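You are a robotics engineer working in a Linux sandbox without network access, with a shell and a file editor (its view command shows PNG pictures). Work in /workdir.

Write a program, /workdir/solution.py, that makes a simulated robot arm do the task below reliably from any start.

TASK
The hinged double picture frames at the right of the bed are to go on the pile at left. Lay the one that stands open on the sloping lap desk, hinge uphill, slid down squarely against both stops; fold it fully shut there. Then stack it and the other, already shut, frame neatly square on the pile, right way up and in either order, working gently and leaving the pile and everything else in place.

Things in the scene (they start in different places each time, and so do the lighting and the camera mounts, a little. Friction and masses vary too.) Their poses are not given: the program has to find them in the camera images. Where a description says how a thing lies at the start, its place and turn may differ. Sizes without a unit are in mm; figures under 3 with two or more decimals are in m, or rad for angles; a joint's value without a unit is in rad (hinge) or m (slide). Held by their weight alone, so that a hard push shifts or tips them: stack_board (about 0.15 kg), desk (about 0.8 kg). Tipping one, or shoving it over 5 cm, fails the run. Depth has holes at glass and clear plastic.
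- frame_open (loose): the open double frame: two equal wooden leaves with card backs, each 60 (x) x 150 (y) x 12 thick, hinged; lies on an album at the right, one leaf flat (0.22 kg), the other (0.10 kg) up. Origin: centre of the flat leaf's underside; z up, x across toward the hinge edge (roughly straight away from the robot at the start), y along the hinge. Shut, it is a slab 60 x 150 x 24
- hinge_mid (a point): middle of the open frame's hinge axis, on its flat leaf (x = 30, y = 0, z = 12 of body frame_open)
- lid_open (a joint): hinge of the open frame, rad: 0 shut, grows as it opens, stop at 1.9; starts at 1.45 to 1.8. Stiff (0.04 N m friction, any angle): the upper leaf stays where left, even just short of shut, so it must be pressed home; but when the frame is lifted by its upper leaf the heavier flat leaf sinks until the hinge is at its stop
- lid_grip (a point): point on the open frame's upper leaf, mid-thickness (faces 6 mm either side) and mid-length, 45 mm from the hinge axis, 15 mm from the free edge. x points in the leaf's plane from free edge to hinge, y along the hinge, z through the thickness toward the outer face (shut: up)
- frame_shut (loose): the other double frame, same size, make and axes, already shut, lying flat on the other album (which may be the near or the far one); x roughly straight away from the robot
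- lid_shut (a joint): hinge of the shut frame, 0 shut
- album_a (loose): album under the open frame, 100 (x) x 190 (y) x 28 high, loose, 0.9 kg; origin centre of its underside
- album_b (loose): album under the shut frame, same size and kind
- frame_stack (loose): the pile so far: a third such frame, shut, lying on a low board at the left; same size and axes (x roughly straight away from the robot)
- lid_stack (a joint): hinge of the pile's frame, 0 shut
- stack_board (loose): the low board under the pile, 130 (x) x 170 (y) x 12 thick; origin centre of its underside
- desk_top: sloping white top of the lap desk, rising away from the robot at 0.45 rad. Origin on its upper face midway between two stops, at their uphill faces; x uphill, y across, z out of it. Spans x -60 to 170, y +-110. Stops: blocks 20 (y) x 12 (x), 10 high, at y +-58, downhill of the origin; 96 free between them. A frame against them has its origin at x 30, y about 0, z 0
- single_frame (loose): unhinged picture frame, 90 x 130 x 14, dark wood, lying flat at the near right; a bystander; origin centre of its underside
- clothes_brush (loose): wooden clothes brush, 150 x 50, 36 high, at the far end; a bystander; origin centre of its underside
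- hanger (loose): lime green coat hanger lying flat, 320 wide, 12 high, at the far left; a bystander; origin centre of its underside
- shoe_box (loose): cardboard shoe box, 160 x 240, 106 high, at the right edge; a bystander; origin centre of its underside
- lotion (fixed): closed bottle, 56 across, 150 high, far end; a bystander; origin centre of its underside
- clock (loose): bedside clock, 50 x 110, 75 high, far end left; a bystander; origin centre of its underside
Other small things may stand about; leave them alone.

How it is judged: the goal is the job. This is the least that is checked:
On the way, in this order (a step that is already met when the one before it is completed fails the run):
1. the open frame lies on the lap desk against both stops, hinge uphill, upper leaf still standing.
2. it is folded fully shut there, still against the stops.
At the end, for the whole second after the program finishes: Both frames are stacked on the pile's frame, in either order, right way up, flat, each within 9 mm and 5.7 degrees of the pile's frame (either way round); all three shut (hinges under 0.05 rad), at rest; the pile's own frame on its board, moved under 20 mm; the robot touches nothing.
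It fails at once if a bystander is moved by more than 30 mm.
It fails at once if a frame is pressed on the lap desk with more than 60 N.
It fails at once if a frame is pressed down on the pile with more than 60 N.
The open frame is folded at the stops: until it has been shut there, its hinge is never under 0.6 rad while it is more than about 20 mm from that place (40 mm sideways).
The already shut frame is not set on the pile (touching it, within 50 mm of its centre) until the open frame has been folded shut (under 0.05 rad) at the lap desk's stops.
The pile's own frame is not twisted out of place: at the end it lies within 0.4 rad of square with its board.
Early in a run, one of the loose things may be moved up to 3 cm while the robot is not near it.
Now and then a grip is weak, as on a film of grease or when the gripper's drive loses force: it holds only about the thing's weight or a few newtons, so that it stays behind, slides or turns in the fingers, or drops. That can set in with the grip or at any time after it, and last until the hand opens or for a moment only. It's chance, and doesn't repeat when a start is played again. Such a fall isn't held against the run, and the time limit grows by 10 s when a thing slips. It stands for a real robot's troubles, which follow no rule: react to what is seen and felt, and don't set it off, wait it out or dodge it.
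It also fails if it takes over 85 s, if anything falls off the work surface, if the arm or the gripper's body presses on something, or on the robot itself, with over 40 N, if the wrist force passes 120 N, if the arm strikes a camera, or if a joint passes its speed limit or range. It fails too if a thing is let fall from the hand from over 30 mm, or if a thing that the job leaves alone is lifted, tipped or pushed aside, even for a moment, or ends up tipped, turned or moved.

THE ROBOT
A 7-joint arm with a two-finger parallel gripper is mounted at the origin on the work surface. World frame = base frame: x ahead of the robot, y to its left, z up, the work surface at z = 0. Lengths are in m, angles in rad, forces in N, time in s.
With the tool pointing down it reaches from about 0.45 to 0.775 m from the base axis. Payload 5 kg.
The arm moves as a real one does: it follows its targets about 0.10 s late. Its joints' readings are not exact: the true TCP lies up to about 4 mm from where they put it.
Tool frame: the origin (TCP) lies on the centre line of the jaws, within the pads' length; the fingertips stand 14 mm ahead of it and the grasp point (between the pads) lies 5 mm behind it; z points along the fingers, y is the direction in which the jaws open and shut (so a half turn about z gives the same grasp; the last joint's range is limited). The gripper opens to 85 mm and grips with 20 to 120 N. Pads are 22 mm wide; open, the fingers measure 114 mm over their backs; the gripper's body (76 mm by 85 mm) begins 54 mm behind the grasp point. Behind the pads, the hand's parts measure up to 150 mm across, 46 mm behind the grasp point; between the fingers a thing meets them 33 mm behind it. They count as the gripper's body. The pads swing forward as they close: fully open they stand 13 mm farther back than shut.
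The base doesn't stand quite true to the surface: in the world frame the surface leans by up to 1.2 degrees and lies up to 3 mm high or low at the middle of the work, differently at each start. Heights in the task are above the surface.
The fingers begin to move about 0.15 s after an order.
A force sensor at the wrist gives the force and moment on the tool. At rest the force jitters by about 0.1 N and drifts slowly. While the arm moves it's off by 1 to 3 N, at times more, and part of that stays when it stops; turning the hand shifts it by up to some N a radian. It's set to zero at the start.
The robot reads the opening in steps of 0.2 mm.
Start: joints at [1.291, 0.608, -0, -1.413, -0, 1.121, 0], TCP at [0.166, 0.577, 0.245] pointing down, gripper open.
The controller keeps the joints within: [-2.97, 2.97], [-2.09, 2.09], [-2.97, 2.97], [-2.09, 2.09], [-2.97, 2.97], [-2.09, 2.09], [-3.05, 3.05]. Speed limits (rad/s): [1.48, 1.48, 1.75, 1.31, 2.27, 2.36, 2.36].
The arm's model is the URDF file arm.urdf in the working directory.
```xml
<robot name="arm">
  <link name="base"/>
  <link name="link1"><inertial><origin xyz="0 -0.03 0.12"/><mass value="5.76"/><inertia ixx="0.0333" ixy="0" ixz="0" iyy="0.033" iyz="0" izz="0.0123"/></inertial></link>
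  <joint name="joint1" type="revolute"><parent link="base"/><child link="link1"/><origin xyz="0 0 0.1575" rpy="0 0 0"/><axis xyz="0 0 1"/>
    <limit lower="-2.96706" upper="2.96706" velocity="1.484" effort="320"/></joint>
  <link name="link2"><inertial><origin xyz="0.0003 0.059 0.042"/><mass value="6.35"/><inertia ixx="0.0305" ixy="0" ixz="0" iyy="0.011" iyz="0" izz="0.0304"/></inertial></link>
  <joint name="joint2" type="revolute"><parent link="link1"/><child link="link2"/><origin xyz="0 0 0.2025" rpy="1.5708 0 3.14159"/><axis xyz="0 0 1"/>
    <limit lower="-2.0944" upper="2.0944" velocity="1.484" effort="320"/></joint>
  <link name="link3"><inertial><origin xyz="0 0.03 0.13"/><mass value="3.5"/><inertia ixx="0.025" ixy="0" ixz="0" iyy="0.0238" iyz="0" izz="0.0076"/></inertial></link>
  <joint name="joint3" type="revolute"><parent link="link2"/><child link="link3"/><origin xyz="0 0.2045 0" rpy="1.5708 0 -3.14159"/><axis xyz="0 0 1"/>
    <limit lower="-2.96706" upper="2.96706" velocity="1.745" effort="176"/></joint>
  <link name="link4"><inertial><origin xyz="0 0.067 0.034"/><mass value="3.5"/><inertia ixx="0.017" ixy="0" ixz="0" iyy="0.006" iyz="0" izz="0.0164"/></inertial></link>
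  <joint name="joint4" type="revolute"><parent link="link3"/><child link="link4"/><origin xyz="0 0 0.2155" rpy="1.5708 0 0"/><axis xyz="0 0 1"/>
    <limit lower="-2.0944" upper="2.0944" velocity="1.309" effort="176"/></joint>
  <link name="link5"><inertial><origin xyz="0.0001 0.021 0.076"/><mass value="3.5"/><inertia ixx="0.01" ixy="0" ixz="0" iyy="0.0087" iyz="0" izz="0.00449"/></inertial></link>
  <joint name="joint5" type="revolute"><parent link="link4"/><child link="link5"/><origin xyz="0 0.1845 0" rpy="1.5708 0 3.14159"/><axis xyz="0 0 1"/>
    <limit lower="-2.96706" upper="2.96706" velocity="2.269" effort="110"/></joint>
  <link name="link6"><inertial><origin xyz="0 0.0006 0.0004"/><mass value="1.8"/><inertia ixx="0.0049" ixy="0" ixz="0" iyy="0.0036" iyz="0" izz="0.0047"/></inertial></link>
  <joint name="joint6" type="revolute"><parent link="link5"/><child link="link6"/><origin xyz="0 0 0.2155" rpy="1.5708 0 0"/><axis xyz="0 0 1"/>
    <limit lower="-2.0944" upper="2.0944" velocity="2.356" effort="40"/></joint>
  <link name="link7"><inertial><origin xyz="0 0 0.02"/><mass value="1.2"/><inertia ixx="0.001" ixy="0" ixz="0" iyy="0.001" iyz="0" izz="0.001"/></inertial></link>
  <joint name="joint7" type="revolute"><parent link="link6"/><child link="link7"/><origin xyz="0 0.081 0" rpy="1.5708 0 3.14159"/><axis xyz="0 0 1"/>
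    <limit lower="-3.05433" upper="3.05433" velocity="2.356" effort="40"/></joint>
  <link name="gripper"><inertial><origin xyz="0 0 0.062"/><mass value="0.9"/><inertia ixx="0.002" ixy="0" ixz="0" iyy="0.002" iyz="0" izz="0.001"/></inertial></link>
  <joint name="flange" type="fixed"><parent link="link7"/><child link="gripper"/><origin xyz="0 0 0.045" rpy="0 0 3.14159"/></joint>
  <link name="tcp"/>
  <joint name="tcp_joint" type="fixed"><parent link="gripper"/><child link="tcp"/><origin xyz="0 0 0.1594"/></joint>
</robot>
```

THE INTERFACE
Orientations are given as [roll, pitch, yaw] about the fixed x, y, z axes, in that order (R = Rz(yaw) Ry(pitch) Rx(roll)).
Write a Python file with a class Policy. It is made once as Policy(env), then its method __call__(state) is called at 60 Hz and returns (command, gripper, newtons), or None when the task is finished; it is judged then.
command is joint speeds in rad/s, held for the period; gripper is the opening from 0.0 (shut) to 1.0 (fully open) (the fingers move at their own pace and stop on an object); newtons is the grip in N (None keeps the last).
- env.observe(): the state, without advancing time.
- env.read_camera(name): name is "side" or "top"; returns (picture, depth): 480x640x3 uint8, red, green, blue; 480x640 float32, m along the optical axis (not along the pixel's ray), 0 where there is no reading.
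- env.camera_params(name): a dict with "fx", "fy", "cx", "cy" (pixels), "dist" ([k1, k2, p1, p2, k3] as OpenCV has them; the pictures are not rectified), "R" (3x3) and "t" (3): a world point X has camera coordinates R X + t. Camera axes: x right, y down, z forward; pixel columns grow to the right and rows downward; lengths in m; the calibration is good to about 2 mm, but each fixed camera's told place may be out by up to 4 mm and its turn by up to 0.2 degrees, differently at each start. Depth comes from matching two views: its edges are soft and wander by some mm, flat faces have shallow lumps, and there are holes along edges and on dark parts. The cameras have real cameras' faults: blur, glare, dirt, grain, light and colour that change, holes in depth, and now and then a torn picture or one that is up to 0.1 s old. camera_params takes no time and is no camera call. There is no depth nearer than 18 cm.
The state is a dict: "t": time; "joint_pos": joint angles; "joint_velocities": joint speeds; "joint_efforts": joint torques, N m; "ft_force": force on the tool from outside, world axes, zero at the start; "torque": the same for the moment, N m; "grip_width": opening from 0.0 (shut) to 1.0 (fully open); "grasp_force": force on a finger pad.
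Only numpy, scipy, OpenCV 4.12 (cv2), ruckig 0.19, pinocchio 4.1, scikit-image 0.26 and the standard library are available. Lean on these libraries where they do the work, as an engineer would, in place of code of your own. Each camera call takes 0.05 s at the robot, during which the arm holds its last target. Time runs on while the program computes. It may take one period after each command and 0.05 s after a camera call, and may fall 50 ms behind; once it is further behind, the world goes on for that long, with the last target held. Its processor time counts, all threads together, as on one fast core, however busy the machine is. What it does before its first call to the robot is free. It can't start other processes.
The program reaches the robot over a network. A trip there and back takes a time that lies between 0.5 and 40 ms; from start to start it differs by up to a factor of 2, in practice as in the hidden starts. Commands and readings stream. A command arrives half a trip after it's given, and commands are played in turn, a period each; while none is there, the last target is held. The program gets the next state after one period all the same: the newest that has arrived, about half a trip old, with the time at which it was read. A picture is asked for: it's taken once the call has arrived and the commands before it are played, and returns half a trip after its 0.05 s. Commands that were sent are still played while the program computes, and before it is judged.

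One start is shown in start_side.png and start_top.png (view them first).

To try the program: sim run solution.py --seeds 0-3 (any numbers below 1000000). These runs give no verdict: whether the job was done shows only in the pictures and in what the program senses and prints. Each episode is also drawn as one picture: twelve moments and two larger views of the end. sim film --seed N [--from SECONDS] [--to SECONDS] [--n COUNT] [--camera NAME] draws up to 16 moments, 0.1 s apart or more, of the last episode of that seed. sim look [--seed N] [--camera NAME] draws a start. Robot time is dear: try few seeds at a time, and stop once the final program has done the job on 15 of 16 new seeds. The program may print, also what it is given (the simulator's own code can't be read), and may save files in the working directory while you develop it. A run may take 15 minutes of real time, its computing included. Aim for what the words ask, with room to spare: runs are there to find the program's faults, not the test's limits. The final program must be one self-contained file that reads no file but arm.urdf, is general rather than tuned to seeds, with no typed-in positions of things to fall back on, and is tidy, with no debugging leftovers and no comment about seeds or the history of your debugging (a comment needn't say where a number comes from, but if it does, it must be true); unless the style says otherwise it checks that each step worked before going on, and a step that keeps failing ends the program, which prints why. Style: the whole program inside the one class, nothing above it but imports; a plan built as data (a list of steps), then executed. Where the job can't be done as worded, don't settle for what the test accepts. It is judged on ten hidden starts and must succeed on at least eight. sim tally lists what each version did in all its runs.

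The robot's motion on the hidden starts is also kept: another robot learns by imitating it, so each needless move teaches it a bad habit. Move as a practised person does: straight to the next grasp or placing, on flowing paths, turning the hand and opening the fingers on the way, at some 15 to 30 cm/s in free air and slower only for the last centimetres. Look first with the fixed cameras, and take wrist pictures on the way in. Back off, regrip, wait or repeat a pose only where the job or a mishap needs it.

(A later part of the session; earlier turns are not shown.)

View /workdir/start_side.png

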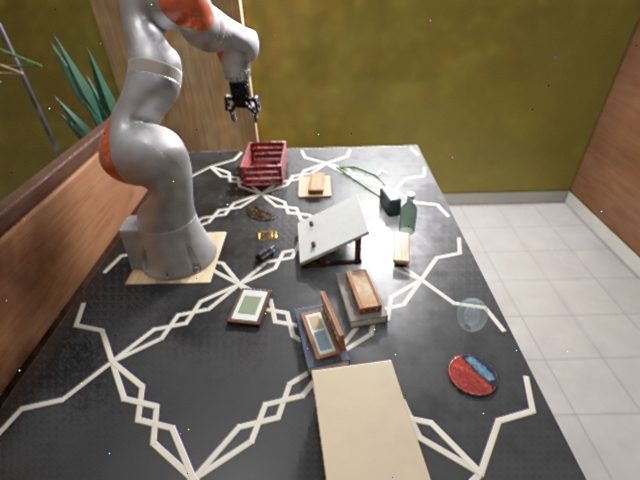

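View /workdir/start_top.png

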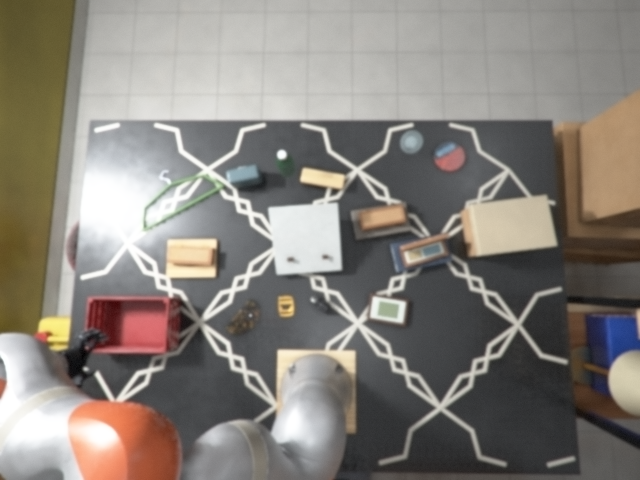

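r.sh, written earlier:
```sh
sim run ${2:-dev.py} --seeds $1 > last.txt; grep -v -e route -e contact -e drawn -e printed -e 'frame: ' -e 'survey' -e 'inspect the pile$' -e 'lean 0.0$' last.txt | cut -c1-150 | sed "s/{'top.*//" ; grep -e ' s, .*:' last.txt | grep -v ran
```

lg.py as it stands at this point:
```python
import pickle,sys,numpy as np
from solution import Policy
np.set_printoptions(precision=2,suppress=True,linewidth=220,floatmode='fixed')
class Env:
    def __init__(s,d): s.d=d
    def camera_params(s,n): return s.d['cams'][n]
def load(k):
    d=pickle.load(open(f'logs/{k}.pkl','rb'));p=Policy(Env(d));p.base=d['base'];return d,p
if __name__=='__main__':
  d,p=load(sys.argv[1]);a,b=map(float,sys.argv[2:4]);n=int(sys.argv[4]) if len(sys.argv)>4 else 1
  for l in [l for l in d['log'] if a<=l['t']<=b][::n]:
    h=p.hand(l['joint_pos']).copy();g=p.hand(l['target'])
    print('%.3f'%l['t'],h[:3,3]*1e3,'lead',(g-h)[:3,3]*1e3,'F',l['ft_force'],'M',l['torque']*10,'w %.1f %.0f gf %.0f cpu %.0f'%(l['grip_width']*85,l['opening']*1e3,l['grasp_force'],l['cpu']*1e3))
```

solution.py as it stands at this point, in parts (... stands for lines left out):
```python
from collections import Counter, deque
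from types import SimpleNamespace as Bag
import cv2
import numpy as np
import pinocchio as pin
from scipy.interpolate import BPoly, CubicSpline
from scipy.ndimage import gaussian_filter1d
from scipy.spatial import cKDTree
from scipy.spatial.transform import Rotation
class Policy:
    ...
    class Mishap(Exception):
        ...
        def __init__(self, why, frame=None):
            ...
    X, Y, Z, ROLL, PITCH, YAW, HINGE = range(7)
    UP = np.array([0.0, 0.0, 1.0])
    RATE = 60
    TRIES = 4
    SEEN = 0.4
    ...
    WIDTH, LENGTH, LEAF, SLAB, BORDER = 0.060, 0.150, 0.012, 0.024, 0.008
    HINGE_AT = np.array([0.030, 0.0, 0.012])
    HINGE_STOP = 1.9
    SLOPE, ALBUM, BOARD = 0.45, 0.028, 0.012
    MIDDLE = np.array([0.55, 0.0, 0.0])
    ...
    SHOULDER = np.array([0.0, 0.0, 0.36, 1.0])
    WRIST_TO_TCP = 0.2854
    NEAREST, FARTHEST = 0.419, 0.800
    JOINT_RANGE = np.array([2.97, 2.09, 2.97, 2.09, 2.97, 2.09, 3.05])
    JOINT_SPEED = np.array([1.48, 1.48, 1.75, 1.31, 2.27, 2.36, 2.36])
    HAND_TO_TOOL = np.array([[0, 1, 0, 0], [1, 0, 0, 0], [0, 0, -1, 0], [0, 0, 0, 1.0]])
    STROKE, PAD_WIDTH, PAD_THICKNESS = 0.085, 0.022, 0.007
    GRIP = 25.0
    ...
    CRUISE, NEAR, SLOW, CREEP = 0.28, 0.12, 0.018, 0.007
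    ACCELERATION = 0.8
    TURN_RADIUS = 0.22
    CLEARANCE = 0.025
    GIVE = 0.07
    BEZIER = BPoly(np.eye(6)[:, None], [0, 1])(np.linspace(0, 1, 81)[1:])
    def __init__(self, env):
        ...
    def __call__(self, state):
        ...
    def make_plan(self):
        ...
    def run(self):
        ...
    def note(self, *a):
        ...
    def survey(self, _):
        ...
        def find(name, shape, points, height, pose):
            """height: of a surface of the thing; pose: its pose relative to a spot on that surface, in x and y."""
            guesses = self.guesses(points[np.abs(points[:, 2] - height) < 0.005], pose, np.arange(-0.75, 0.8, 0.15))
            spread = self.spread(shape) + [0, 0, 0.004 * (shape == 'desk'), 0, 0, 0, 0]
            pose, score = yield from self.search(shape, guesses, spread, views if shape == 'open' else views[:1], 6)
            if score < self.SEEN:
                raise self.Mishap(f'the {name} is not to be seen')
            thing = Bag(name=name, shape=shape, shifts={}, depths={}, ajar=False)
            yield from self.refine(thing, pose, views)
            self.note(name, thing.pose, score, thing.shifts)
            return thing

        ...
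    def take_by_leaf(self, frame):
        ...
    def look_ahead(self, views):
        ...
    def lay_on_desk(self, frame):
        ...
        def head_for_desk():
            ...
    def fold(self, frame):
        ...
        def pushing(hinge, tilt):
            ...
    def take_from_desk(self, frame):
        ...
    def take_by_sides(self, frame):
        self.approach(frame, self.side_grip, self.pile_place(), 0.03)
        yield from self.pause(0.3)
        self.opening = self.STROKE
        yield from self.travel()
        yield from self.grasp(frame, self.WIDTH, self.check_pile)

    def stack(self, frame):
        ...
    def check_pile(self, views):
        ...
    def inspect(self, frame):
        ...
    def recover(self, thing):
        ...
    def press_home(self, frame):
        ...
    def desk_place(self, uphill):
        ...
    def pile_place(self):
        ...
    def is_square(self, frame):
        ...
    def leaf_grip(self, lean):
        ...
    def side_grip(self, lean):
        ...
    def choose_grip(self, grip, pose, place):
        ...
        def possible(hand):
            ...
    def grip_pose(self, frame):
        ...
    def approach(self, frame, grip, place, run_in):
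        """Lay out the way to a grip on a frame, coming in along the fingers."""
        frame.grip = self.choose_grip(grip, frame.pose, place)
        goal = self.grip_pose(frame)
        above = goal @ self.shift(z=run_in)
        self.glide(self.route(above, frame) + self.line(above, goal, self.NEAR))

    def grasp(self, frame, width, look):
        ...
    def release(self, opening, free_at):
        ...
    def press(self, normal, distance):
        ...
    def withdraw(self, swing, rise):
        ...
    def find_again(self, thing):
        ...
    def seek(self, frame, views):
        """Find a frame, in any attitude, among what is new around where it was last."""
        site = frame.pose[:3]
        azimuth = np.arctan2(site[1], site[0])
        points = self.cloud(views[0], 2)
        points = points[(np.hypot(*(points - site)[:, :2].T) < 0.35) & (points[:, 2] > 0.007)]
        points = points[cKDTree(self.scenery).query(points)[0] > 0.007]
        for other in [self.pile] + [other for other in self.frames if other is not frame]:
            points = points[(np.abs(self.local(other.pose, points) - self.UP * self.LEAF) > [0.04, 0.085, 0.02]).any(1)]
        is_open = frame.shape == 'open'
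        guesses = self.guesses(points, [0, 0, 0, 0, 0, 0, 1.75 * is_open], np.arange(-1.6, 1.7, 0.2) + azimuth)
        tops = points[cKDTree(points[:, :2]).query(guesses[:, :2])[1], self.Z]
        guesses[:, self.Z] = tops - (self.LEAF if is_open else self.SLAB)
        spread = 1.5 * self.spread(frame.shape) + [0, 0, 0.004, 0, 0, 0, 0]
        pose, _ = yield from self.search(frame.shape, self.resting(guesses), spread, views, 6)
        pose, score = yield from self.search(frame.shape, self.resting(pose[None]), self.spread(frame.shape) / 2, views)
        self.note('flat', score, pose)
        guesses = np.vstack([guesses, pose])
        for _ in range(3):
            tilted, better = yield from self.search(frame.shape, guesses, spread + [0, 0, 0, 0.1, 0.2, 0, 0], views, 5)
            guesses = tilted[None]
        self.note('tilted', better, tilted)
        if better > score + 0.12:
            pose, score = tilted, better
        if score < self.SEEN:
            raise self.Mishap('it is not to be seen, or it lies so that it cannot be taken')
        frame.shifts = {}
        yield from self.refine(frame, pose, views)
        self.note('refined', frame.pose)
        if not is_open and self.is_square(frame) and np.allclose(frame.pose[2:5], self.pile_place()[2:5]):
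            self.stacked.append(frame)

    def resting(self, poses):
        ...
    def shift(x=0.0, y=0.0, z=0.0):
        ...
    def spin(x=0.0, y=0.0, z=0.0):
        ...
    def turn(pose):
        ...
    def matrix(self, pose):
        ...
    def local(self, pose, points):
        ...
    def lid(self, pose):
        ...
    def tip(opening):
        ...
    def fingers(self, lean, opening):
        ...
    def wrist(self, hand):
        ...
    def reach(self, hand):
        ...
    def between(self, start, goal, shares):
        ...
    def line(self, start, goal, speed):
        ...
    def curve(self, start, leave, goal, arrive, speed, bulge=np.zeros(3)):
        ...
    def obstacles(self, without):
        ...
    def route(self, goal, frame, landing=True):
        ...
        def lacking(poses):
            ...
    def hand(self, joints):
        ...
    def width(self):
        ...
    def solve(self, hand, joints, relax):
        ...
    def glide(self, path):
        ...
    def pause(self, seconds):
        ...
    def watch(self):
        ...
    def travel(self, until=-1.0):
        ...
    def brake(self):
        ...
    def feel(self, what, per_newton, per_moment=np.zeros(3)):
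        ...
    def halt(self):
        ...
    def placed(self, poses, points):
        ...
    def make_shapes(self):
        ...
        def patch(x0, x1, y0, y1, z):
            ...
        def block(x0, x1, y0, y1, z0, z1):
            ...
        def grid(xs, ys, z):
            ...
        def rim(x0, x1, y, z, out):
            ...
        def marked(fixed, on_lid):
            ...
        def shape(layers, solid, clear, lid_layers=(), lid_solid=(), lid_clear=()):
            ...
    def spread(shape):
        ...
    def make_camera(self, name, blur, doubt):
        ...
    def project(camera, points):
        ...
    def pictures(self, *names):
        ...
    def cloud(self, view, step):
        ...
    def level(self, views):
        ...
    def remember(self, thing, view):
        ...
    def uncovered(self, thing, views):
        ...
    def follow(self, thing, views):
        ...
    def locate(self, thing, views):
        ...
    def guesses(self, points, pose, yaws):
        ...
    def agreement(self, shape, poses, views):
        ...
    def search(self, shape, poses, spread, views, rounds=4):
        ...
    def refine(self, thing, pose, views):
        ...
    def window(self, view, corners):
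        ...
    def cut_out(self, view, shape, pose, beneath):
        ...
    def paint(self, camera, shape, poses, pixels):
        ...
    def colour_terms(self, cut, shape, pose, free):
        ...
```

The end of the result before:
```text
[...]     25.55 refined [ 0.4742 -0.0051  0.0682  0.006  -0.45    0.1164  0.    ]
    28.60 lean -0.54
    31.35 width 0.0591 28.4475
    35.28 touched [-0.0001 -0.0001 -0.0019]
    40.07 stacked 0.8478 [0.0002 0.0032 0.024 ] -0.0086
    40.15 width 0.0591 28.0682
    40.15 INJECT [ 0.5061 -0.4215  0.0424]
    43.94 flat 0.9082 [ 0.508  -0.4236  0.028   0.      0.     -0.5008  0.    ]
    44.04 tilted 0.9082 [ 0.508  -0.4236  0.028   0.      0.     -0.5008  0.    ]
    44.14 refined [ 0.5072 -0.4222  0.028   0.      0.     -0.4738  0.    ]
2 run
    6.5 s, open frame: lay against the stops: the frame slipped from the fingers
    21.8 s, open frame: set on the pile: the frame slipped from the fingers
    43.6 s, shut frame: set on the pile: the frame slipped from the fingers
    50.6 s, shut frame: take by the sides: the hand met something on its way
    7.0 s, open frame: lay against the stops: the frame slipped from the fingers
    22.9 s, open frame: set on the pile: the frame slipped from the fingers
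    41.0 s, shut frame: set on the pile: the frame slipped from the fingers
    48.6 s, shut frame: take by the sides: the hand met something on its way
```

```bash
cd /workdir; python3 - <<'E'
s=open('solution.py').read()
def rep(a,b):
    global s
    assert a in s,a
    s=s.replace(a,b)
rep("""        self.approach(frame, self.side_grip, self.pile_place(), 0.03)
        yield from self.pause(0.3)
        self.opening = self.STROKE
""","""        yield from self.release(self.STROKE, self.WIDTH)
        self.approach(frame, self.side_grip, self.pile_place(), 0.03)
""")
rep("self.glide(self.route(above, frame) + self.line(above, goal, self.NEAR))","self.glide(self.route(above, frame) + self.line(above, goal, self.NEAR / 3 if frame.strayed else self.NEAR))")
rep("depths={}, ajar=False)","depths={}, ajar=False, strayed=False)")
rep("        frame.shifts = {}\n","        frame.shifts, frame.strayed = {}, True\n")
open('solution.py','w').write(s)
E
echo '{1:(0.75,0.4,.004),3:(1.0,0.4,.004),5:(0.8,0.4,.004)}' > inject.txt; bash r.sh 14-16
```

```text
seed 14: ran (15.11 s, 0.72 s of it while the program computed)
  peaks (forces smoothed over 0.04 s; joint_speed as a share of its limit): {'wrist_N': 6.86, 'joint_speed': 0.47}
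    0.33 desk [ 0.4513  0.0983  0.0542  0.     -0.45    0.1172  0.    ] 0.9605 
    0.46 open frame [ 0.5246 -0.2417  0.028   0.      0.      0.3532  1.719 ] 0.634 
    0.59 shut frame [ 0.3424 -0.3424  0.028   0.      0.     -0.1902  0.    ] 0.9423 
    0.72 pile [0.5206 0.4588 0.012  0.     0.     0.0913 0.    ] 0.9013 
    5.40 look desk 0.8895 [20.8526 -5.806   0.      0.      0.     -7.88    0.    ]
    5.58 width 0.0116 27.6196
    6.33 INJECT [ 0.5586 -0.1872  0.1534]
    9.66 flat 0.358 [ 0.5279 -0.1718  0.012   0.      0.     -1.09    1.8925]
    9.83 tilted 0.563 [ 0.459   0.0554  0.0258  0.031  -0.0134  0.072   2.2334]
    9.93 refined [ 0.4542  0.0548  0.0258  0.031  -0.0134  0.1263  2.3616]
    10.64 flat 0.28 [ 0.5578 -0.0476  0.      0.      0.      1.6363  1.6919]
    10.79 tilted 0.5672 [ 0.4911  0.0526  0.0452 -0.0272 -0.045   0.1748  2.3572]
    10.89 refined [ 0.4909  0.0571  0.0452 -0.0272 -0.045   0.1398  2.5343]
    11.61 flat 0.2306 [ 0.6033 -0.0566  0.028   0.      0.      0.5981  1.6366]
    11.77 tilted 0.5225 [0.546  0.1317 0.0743 0.0299 0.0506 0.0843 2.1946]
    11.87 refined [0.547  0.137  0.0743 0.0299 0.0506 0.13   2.2283]
    11.87 lean -0.24
    13.53 flat 0.2829 [ 0.6053 -0.0611  0.012   0.      0.      0.5417  1.6701]
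    13.68 tilted 0.5517 [ 0.5495  0.1385  0.0725 -0.0125  0.2206  0.1274  1.9157]
    13.78 refined [ 0.5491  0.1409  0.0725 -0.0125  0.2206  0.1247  1.9827]
    log 14
seed 15: ran (13.99 s, 0.49 s of it while the program computed)
  peaks (forces smoothed over 0.04 s; joint_speed as a share of its limit): {'wrist_N': 5.58, 'joint_speed': 0.42}
    0.35 desk [ 0.4267 -0.0223  0.0547  0.     -0.45    0.1238  0.    ] 0.9479 
    0.48 open frame [ 0.3432 -0.3808  0.028   0.      0.     -0.2664  1.5444] 0.7335 
    0.62 shut frame [ 0.5065 -0.4209  0.028   0.      0.     -0.4745  0.    ] 0.8476 
    0.75 pile [0.5492 0.3071 0.012  0.     0.     0.3081 0.    ] 0.9067 
    6.00 look desk 0.9376 [19.838  16.3356  0.      0.      0.     -1.508   0.    ]
    6.17 width 0.0116 24.5719
    6.92 INJECT [ 0.3844 -0.3659  0.1477]
    10.07 flat 0.3618 [ 0.2209 -0.2647  0.      0.      0.     -0.1899  1.7419]
    10.23 tilted 0.3964 [ 0.2247 -0.2532  0.003  -0.001   0.0354 -0.1837  1.7154]
    10.94 flat 0.3839 [ 0.2193 -0.2653  0.      0.      0.     -0.2041  1.9247]
    11.04 tilted 0.4723 [ 0.2247 -0.2566 -0.002  -0.1537  0.4816 -0.0821  2.4311]
    11.77 flat 0.3787 [ 0.2191 -0.2615  0.      0.      0.     -0.2263  1.6172]
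    11.87 tilted 0.4041 [ 0.2249 -0.2618  0.0008 -0.0177  0.1126 -0.2049  1.5806]
    12.57 flat 0.3834 [ 0.2194 -0.2654  0.      0.      0.     -0.1669  1.4614]
    12.67 tilted 0.4723 [ 0.2135 -0.2665 -0.0065 -0.0295  0.6776 -0.1602  2.0938]
    log 15
seed 16: ran (38.0 s, 0.12 s of it while the program computed)
  peaks (forces smoothed over 0.04 s; joint_speed as a share of its limit): {'wrist_N': 20.81, 'joint_speed': 0.7}
    0.33 desk [ 0.4742  0.0847  0.0554  0.     -0.45   -0.0533  0.    ] 0.9632 
    0.47 open frame [ 0.5912 -0.3277  0.028   0.      0.     -0.1205  1.5708] 0.6986 
    0.60 shut frame [ 0.4227 -0.3046  0.028   0.      0.      0.4752  0.    ] 0.8956 
    0.73 pile [0.4703 0.442  0.012  0.     0.     0.2248 0.    ] 0.8813 
    5.79 look desk 0.9126 [ -7.4307 -18.2548   0.       0.       0.      -1.6976   0.    ]
    5.97 width 0.0116 30.4341
    6.72 INJECT [ 0.619  -0.3037  0.149 ]
    9.97 look desk 0.7959 [ 0.2012 -0.0283  0.      0.      0.      1.8647  0.    ]
    10.04 flat 0.5099 [ 0.5793 -0.1895  0.      0.      0.      0.0834  1.8895]
    10.14 tilted 0.8261 [ 0.589  -0.2048  0.0172 -0.2638  0.0506  0.1757  1.8121]
    10.24 refined [ 0.5857 -0.2037  0.0172 -0.2638  0.0506  0.145   1.9542]
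    14.32 width 0.0116 28.6487
    17.73 touched -0.0003
    18.93 slid 0.0123
    20.54 pressed 0.0055 0.3192 [ 0.0012 -0.0002 -0.0035]
    20.54 lean 0.38
    22.51 width 0.0593 26.1042
    23.51 INJECT [0.485  0.1355 0.1677]
    27.08 flat 0.638 [0.4363 0.2822 0.     0.     0.     2.2799 0.    ]
    27.18 tilted 0.8068 [ 0.4346  0.2833 -0.0033  0.0029 -0.0853  2.2714  0.    ]
    27.28 refined [ 0.4347  0.289  -0.0033  0.0029 -0.0853  2.2655  0.    ]
    33.51 flat 0.6333 [ 0.4413  0.277   0.      0.      0.     -0.8844  0.    ]
    33.61 tilted 0.8155 [ 0.443   0.2778 -0.0045  0.0238  0.04   -0.8818  0.    ]
    33.71 refined [ 0.4414  0.2817 -0.0045  0.0238  0.04   -0.882   0.    ]
    34.62 look pile 0.8435 [ 0.085  -0.0788  0.      0.      0.      0.0602  0.    ]
    34.69 flat 0.6502 [ 0.4406  0.2728  0.      0.      0.     -0.8478  0.    ]
    34.79 tilted 0.8575 [ 0.4414  0.2784 -0.0032 -0.0165  0.0221 -0.8773  0.    ]
    34.89 refined [ 0.4406  0.2805 -0.0032 -0.0165  0.0221 -0.8667  0.    ]
    35.57 look pile 0.844 [ 0.2041 -0.1829  0.      0.      0.     -2.6856  0.    ]
    35.63 flat 0.7011 [ 0.4435  0.2742  0.      0.      0.     -0.8615  0.    ]
    35.73 tilted 0.8524 [ 0.4421  0.2782 -0.003  -0.0131 -0.0052 -0.8915  0.    ]
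    35.83 refined [ 0.4412  0.28   -0.003  -0.0131 -0.0052 -0.8671  0.    ]
    36.44 flat 0.6865 [0.4414 0.2737 0.     0.     0.     2.2476 0.    ]
    36.54 tilted 0.8791 [ 0.4429  0.2782 -0.0027  0.0003  0.0128 -0.876   0.    ]
    36.64 refined [ 0.4413  0.2802 -0.0027  0.0003  0.0128 -0.873   0.    ]
    log 16
3 run
    7.0 s, open frame: lay against the stops: the frame slipped from the fingers
    9.9 s, open frame: take by the upper leaf: the frame is out of reach
    10.9 s, open frame: take by the upper leaf: the frame is out of reach
    7.6 s, open frame: lay against the stops: the frame slipped from the fingers
    10.2 s, open frame: find again: it is not to be seen, or it lies so that it cannot be taken
    11.0 s, open frame: find again: it is not to be seen, or it lies so that it cannot be taken
    11.9 s, open frame: find again: it is not to be seen, or it lies so that it cannot be taken
    12.7 s, open frame: find again: it is not to be seen, or it lies so that it cannot be taken
    7.4 s, open frame: lay against the stops: the frame slipped from the fingers
    24.1 s, open frame: set on the pile: the frame slipped from the fingers
    30.6 s, open frame: press the leaf home: the hand met something on its way
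```

```bash
cd /workdir; grep -e ' s, ' last.txt | tail -8; cat > mp.py <<'E'
import pickle,sys,numpy as np,cv2
T=[]
for a in sys.argv[1:]:
    k,i=a.split(':');t,vs,_,_=pickle.load(open(f'logs/{k}.pkl','rb'))['pics'][int(i)];v={n:c for n,c,_ in vs};z=np.zeros((480,640,3),np.uint8)
    a_=cv2.resize(v.get('top',z)[170:340,150:470,::-1],None,fx=3.5,fy=3.5,interpolation=2)
    b=cv2.resize(v.get('side',z)[160:398,200:430,::-1],None,fx=2.5,fy=2.5,interpolation=2)
    im=np.hstack([a_,b]).copy();cv2.putText(im,'%s t=%.2f'%(a,t),(5,20),0,.6,(0,255,255),2);T.append(im)
cv2.imwrite('t.png',np.vstack(T))
E
python3 mp.py 14:3 15:3 16:-1
```

View /workdir/t.png

```text
seed 16: ran (38.0 s, 0.12 s of it while the program computed)
    7.4 s, open frame: lay against the stops: the frame slipped from the fingers
    24.1 s, open frame: set on the pile: the frame slipped from the fingers
    30.6 s, open frame: press the leaf home: the hand met something on its way
    34.0 s, open frame: take by the sides: the way is beyond the range of a joint
    34.9 s, open frame: take by the sides: the way is beyond the range of a joint
    35.8 s, open frame: take by the sides: the way is beyond the range of a joint
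    36.6 s, open frame: take by the sides: the way is beyond the range of a joint
```

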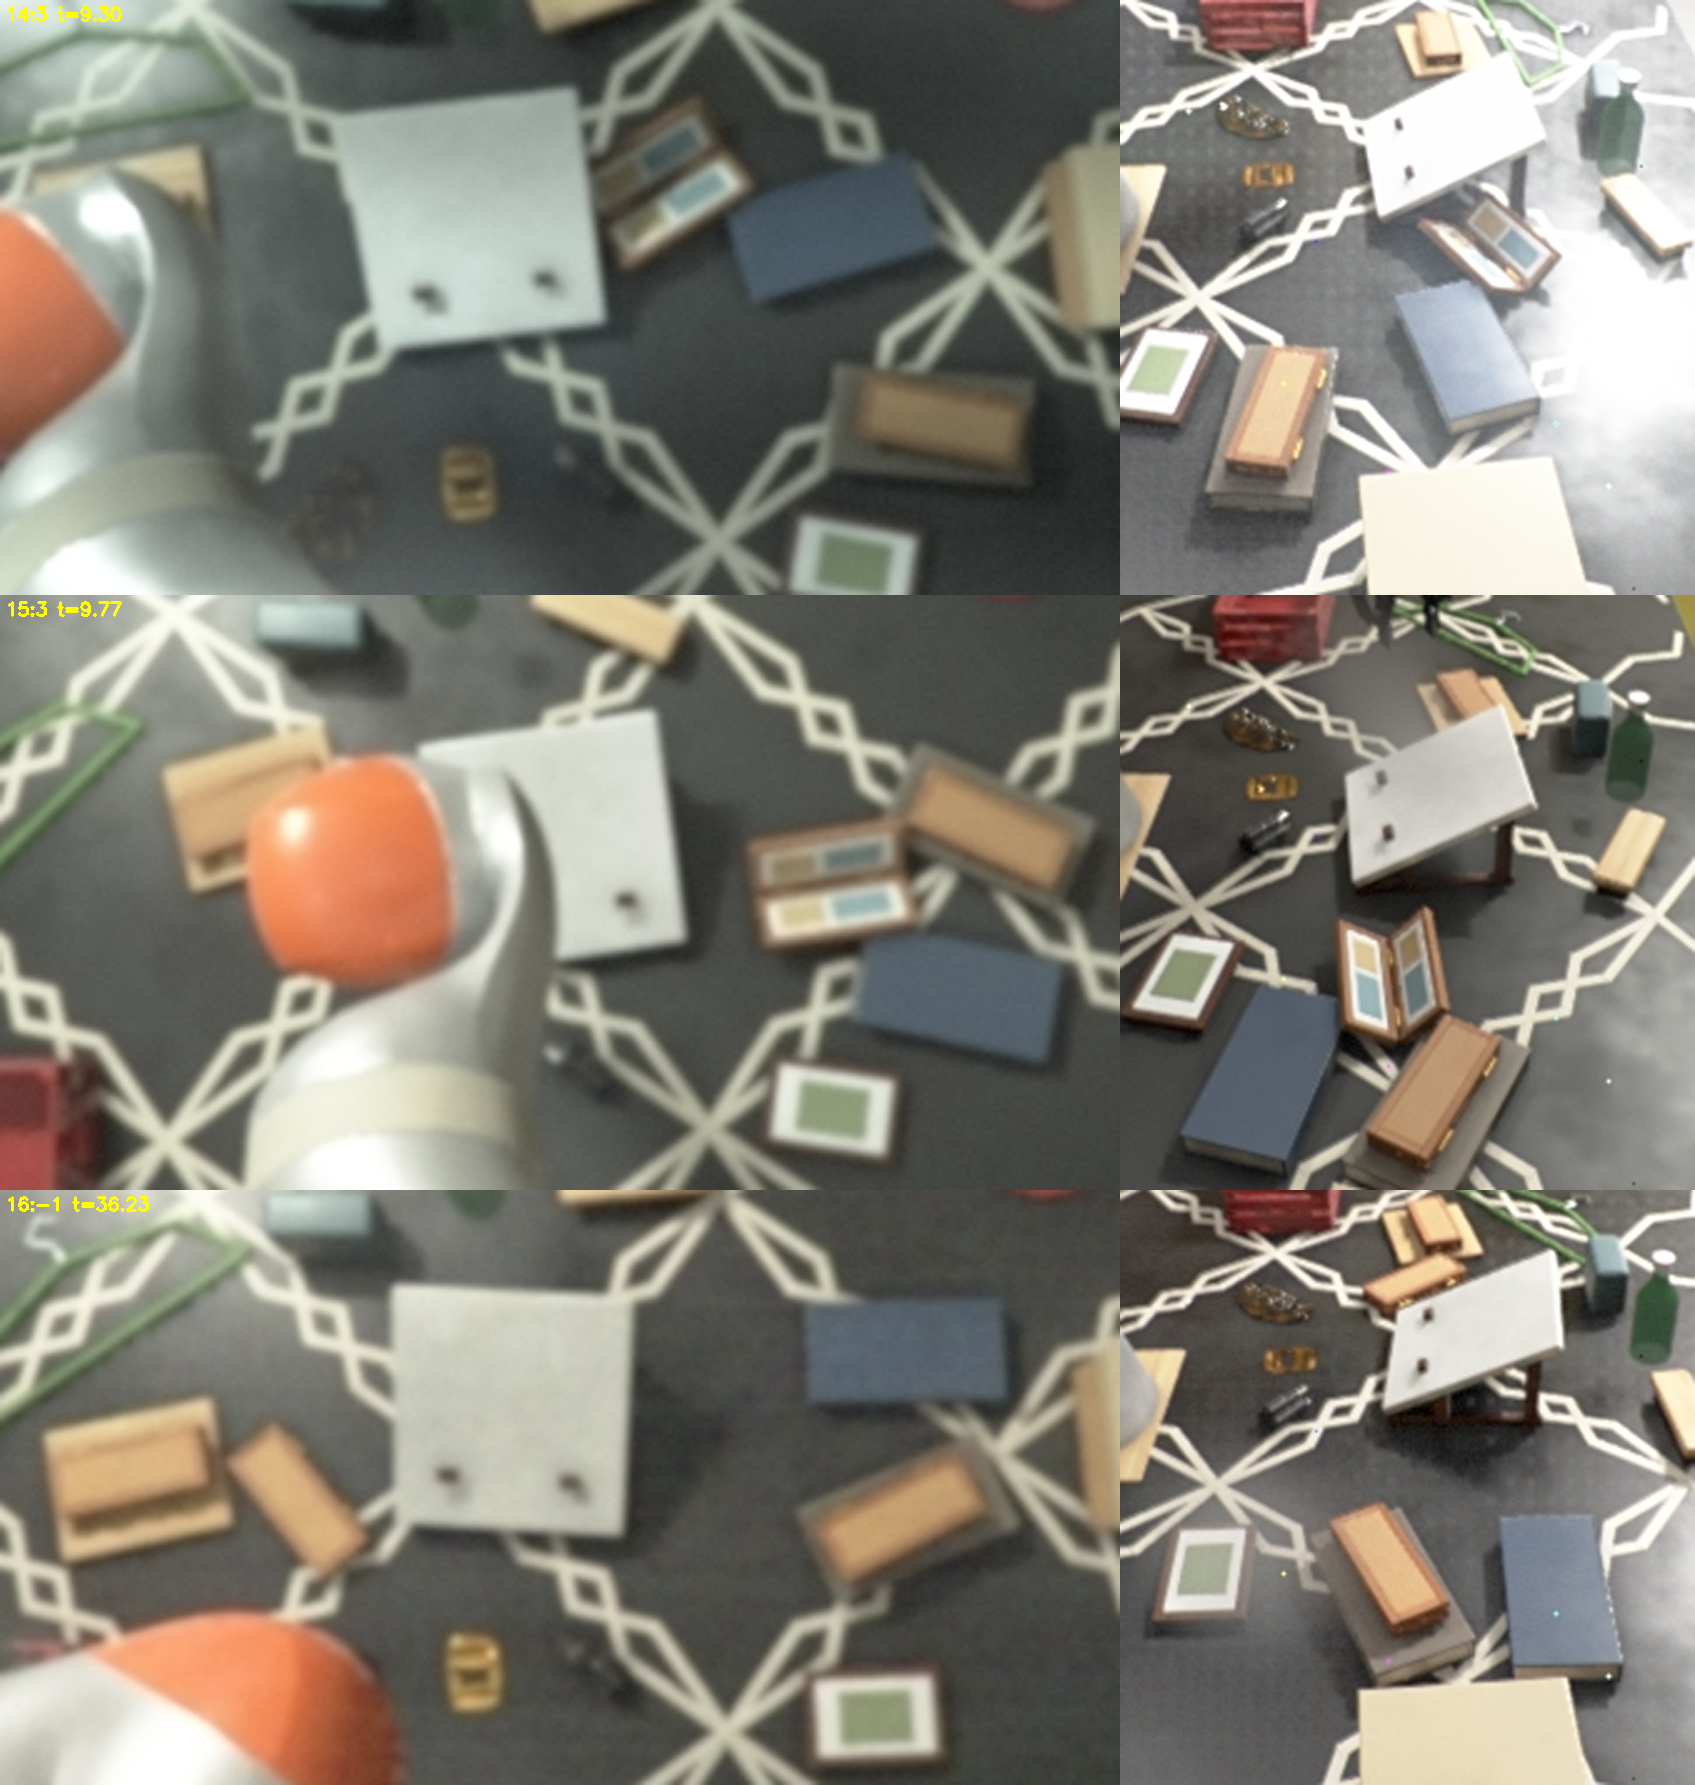

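```bash
cd /workdir; grep -A200 'seed 16: ran' last.txt | grep -A6 '27.28 ref'; python3 lg.py 16 29.6 30.8 3; python3 lg.py 16 17.2 20.6 8; sim film --seed 16 --from 28 --to 31 --n 6
```

```text
    27.28 refined [ 0.4347  0.289  -0.0033  0.0029 -0.0853  2.2655  0.    ]
    27.28 open frame: press the leaf home
    27.28 route 0.0 0.0 [0. 0. 0.] 0.0 0.085 0.0
    30.65 route 0.025 0.0 [0. 0. 0.] 0.0781 0.0 0.0
    30.6 s, open frame: press the leaf home: the hand met something on its way
    30.92 open frame: find again
    31.32 route 0.025 0.0 [0. 0. 0.] 0.0781 0.0 0.0
29.600 [435.83 287.51  52.61] lead [ 0.19 -0.06 -5.83] F [-0.36 -0.13 -0.84] M [ 0.26 -0.11  0.03] w 0.0 0 gf 0 cpu 0
29.650 [435.94 287.33  49.36] lead [ 0.08  0.12 -2.72] F [-0.14  0.87 -1.45] M [ 0.30 -0.04 -0.00] w 0.0 0 gf 0 cpu 0
29.700 [435.91 287.33  47.61] lead [ 0.11  0.12 -1.00] F [ 0.05  0.38 -0.95] M [ 0.35 -0.03 -0.07] w 0.0 0 gf 0 cpu 0
29.750 [435.94 287.33  46.90] lead [ 0.08  0.12 -0.40] F [ 0.00  0.37 -0.10] M [ 0.28 -0.01 -0.01] w 0.0 0 gf 0 cpu 0
29.800 [435.98 287.40  46.66] lead [ 0.04  0.05 -0.42] F [0.08 0.67 0.06] M [0.33 0.05 0.09] w 0.0 0 gf 0 cpu 0
29.850 [436.02 287.44  46.55] lead [ 0.00  0.00 -0.69] F [-0.06  0.71  0.27] M [ 0.28 -0.01  0.09] w 0.0 0 gf 0 cpu 0
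29.900 [436.04 287.44  46.34] lead [-0.02  0.00 -0.97] F [0.12 0.63 0.33] M [0.33 0.10 0.01] w 0.0 0 gf 0 cpu 0
29.950 [436.05 287.44  46.01] lead [-0.03  0.00 -1.17] F [0.32 0.52 0.48] M [0.33 0.00 0.01] w 0.0 0 gf 0 cpu 0
30.000 [436.06 287.42  45.58] lead [-0.04  0.03 -1.26] F [0.10 0.55 0.43] M [0.21 0.01 0.03] w 0.0 0 gf 0 cpu 0
30.050 [436.03 287.44  45.09] lead [-0.01  0.01 -1.30] F [0.24 0.54 0.16] M [ 0.38  0.01 -0.01] w 0.0 0 gf 0 cpu 0
30.100 [436.03 287.45  44.58] lead [-0.01 -0.00 -1.31] F [-0.00  0.40  0.14] M [0.26 0.13 0.05] w 0.0 0 gf 0 cpu 0
30.150 [436.05 287.44  44.06] lead [-0.03  0.00 -1.32] F [-0.06  0.36  0.10] M [ 0.25  0.06 -0.03] w 0.0 0 gf 0 cpu 0
30.200 [436.06 287.43  43.53] lead [-0.04  0.01 -1.31] F [-0.23  0.32 -0.01] M [0.20 0.07 0.09] w 0.0 0 gf 0 cpu 0
30.250 [436.03 287.45  43.00] lead [-0.01  0.00 -1.31] F [0.07 0.29 0.03] M [ 0.21 -0.05 -0.01] w 0.0 0 gf 0 cpu 0
30.300 [436.04 287.44  42.48] lead [-0.02  0.01 -1.31] F [0.16 0.12 0.04] M [ 0.19  0.00 -0.05] w 0.0 0 gf 0 cpu 0
30.350 [436.04 287.44  41.95] lead [-0.02  0.01 -1.31] F [-0.27  0.61  0.08] M [ 0.31  0.01 -0.01] w 0.0 0 gf 0 cpu 0
30.400 [436.05 287.43  41.43] lead [-0.03  0.02 -1.31] F [-0.12  0.30  0.20] M [ 0.27 -0.05  0.09] w 0.0 0 gf 0 cpu 0
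30.450 [436.03 287.44  40.90] lead [-0.01  0.01 -1.31] F [-0.02  0.56  0.25] M [0.25 0.04 0.04] w 0.0 0 gf 0 cpu 0
30.500 [436.03 287.43  40.38] lead [-0.01  0.02 -1.31] F [-0.36  0.32  0.36] M [0.31 0.07 0.08] w 0.0 0 gf 0 cpu 0
30.550 [436.04 287.46  39.87] lead [-0.02 -0.01 -1.32] F [-0.12  0.46  0.32] M [ 0.28 -0.05  0.05] w 0.0 0 gf 0 cpu 0
30.600 [436.07 287.46  39.40] lead [-0.01 -0.01  1.27] F [-2.86 -1.56 17.48] M [-3.71  6.23 -0.03] w 0.0 0 gf 9 cpu 0
30.650 [436.05 287.47  39.39] lead [0.00 0.00 0.00] F [-4.03 -2.25 18.70] M [-5.32  8.60 -0.04] w 0.0 0 gf 10 cpu 12
30.700 [436.05 287.47  39.83] lead [ 0.00 -0.00 -0.44] F [0.20 0.32 1.08] M [ 0.31 -0.03 -0.02] w 0.0 0 gf 0 cpu 0
30.750 [436.08 287.46  39.64] lead [-0.03  0.01 -0.25] F [0.00 0.35 1.58] M [ 0.21 -0.48  0.02] w 0.0 0 gf 1 cpu 0
30.800 [436.12 287.50  39.56] lead [-0.08 -0.03 -0.18] F [-0.86 -0.35  7.53] M [-1.53  2.06 -0.07] w 0.0 0 gf 4 cpu 0
17.208 [520.87  63.45 144.37] lead [ 1.13  0.01 -1.93] F [ 0.14  0.17 -3.38] M [0.30 2.77 0.05] w 11.6 0 gf 28 cpu 0
17.342 [521.96  63.42 142.19] lead [ 1.09 -0.02 -1.91] F [ 0.17 -0.04 -3.25] M [ 0.35  2.79 -0.01] w 11.6 0 gf 28 cpu 0
17.475 [522.99  63.37 140.03] lead [ 1.10 -0.03 -1.91] F [-0.07  0.26 -3.35] M [ 0.18  2.85 -0.10] w 11.6 0 gf 28 cpu 0
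17.608 [524.04  63.31 137.86] lead [ 1.10 -0.03 -1.91] F [-0.07  0.09 -3.44] M [ 0.29  2.91 -0.05] w 11.6 0 gf 28 cpu 0
17.742 [525.07  63.23 135.71] lead [ 0.82  0.02 -1.41] F [-0.07  0.07 -1.88] M [1.27 4.35 0.20] w 11.6 0 gf 28 cpu 0
17.875 [525.66  63.26 134.25] lead [-0.40 -0.01 -1.08] F [-0.27 -0.11 -1.49] M [1.51 4.03 0.33] w 11.6 0 gf 28 cpu 0
18.008 [525.03  63.22 132.92] lead [-1.31  0.10 -1.42] F [-0.39 -0.33 -1.66] M [1.71 4.04 0.28] w 11.6 0 gf 28 cpu 0
18.142 [523.41  63.31 131.40] lead [-1.93  0.14 -0.85] F [-0.13 -0.26 -1.61] M [1.58 3.93 0.30] w 11.6 0 gf 28 cpu 0
18.275 [521.27  63.43 130.41] lead [-1.55  0.11 -0.75] F [ 0.06 -0.23 -2.28] M [1.38 3.84 0.10] w 11.6 0 gf 28 cpu 0
18.408 [519.56  63.53 129.56] lead [-1.11  0.08 -0.52] F [ 0.01 -0.17 -1.46] M [1.56 3.96 0.30] w 11.6 0 gf 28 cpu 0
18.542 [518.26  63.58 128.91] lead [-1.07  0.09 -0.47] F [-0.33  0.12 -1.56] M [1.49 3.98 0.34] w 11.6 0 gf 28 cpu 0
18.675 [517.01  63.60 128.34] lead [-1.09  0.14 -0.49] F [-0.18  0.07 -1.80] M [1.41 3.95 0.22] w 11.6 0 gf 28 cpu 0
18.808 [515.74  63.74 127.74] lead [-1.09  0.08 -0.50] F [-0.55 -0.15 -1.69] M [1.35 3.81 0.25] w 11.6 0 gf 28 cpu 0
18.942 [515.34  63.67 127.53] lead [0.08 0.07 0.04] F [-0.20  0.49 -2.07] M [ 2.87  2.85 -0.05] w 11.6 46 gf 28 cpu 0
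19.075 [515.43  63.71 127.54] lead [-0.01  0.03  0.03] F [ 0.35 -0.55 -1.35] M [ 0.39  1.87 -0.22] w 11.6 46 gf 28 cpu 0
19.208 [515.42  63.68 127.59] lead [-0.92  0.10  0.31] F [ 0.10 -0.03  0.14] M [ 0.24  2.06 -0.10] w 27.4 46 gf 0 cpu 0
19.342 [513.77  63.77 128.11] lead [-5.62  0.36  2.13] F [ 0.74 -0.03 -0.22] M [0.11 1.69 0.02] w 45.6 46 gf 0 cpu 0
19.475 [507.64  64.13 130.43] lead [-6.98  0.42  2.58] F [-0.03  0.32  0.42] M [0.11 2.03 0.12] w 45.9 46 gf 0 cpu 0
19.608 [500.12  64.56 133.14] lead [-8.71  0.49  1.57] F [ 0.19 -0.01 -0.03] M [0.22 1.90 0.11] w 45.9 46 gf 0 cpu 0
19.742 [490.72  65.15 134.56] lead [-10.76   0.54  -1.55] F [1.82 0.22 1.11] M [ 1.23 -1.45  0.51] w 46.1 46 gf 1 cpu 0
19.875 [479.57  65.82 132.68] lead [-10.04   0.44  -4.80] F [-0.33  0.79  2.38] M [ 2.22 -0.39  0.72] w 46.1 46 gf 1 cpu 0
20.008 [469.27  66.33 127.32] lead [-8.07  0.39 -7.53] F [1.57 0.73 0.40] M [ 0.41 -0.18  0.20] w 46.1 46 gf 0 cpu 0
20.142 [461.10  66.74 119.08] lead [-5.31  0.27 -9.55] F [0.55 0.06 0.83] M [0.16 0.38 0.04] w 46.1 46 gf 0 cpu 0
20.275 [455.93  67.03 108.98] lead [-2.38  0.10 -7.34] F [0.35 0.15 0.19] M [0.03 0.58 0.00] w 46.1 46 gf 0 cpu 1
20.408 [453.49  67.10 101.75] lead [-1.75  0.13 -3.28] F [0.36 0.07 0.13] M [ 0.03  0.72 -0.03] w 46.1 46 gf 0 cpu 0
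20.542 [452.87  67.21  99.45] lead [-0.25 -0.00  0.46] F [-1.24 -2.21 19.50] M [-5.69 -8.39 -1.36] w 46.1 46 gf 10 cpu 9
picture: /workdir/pics/part_6_16.png
```

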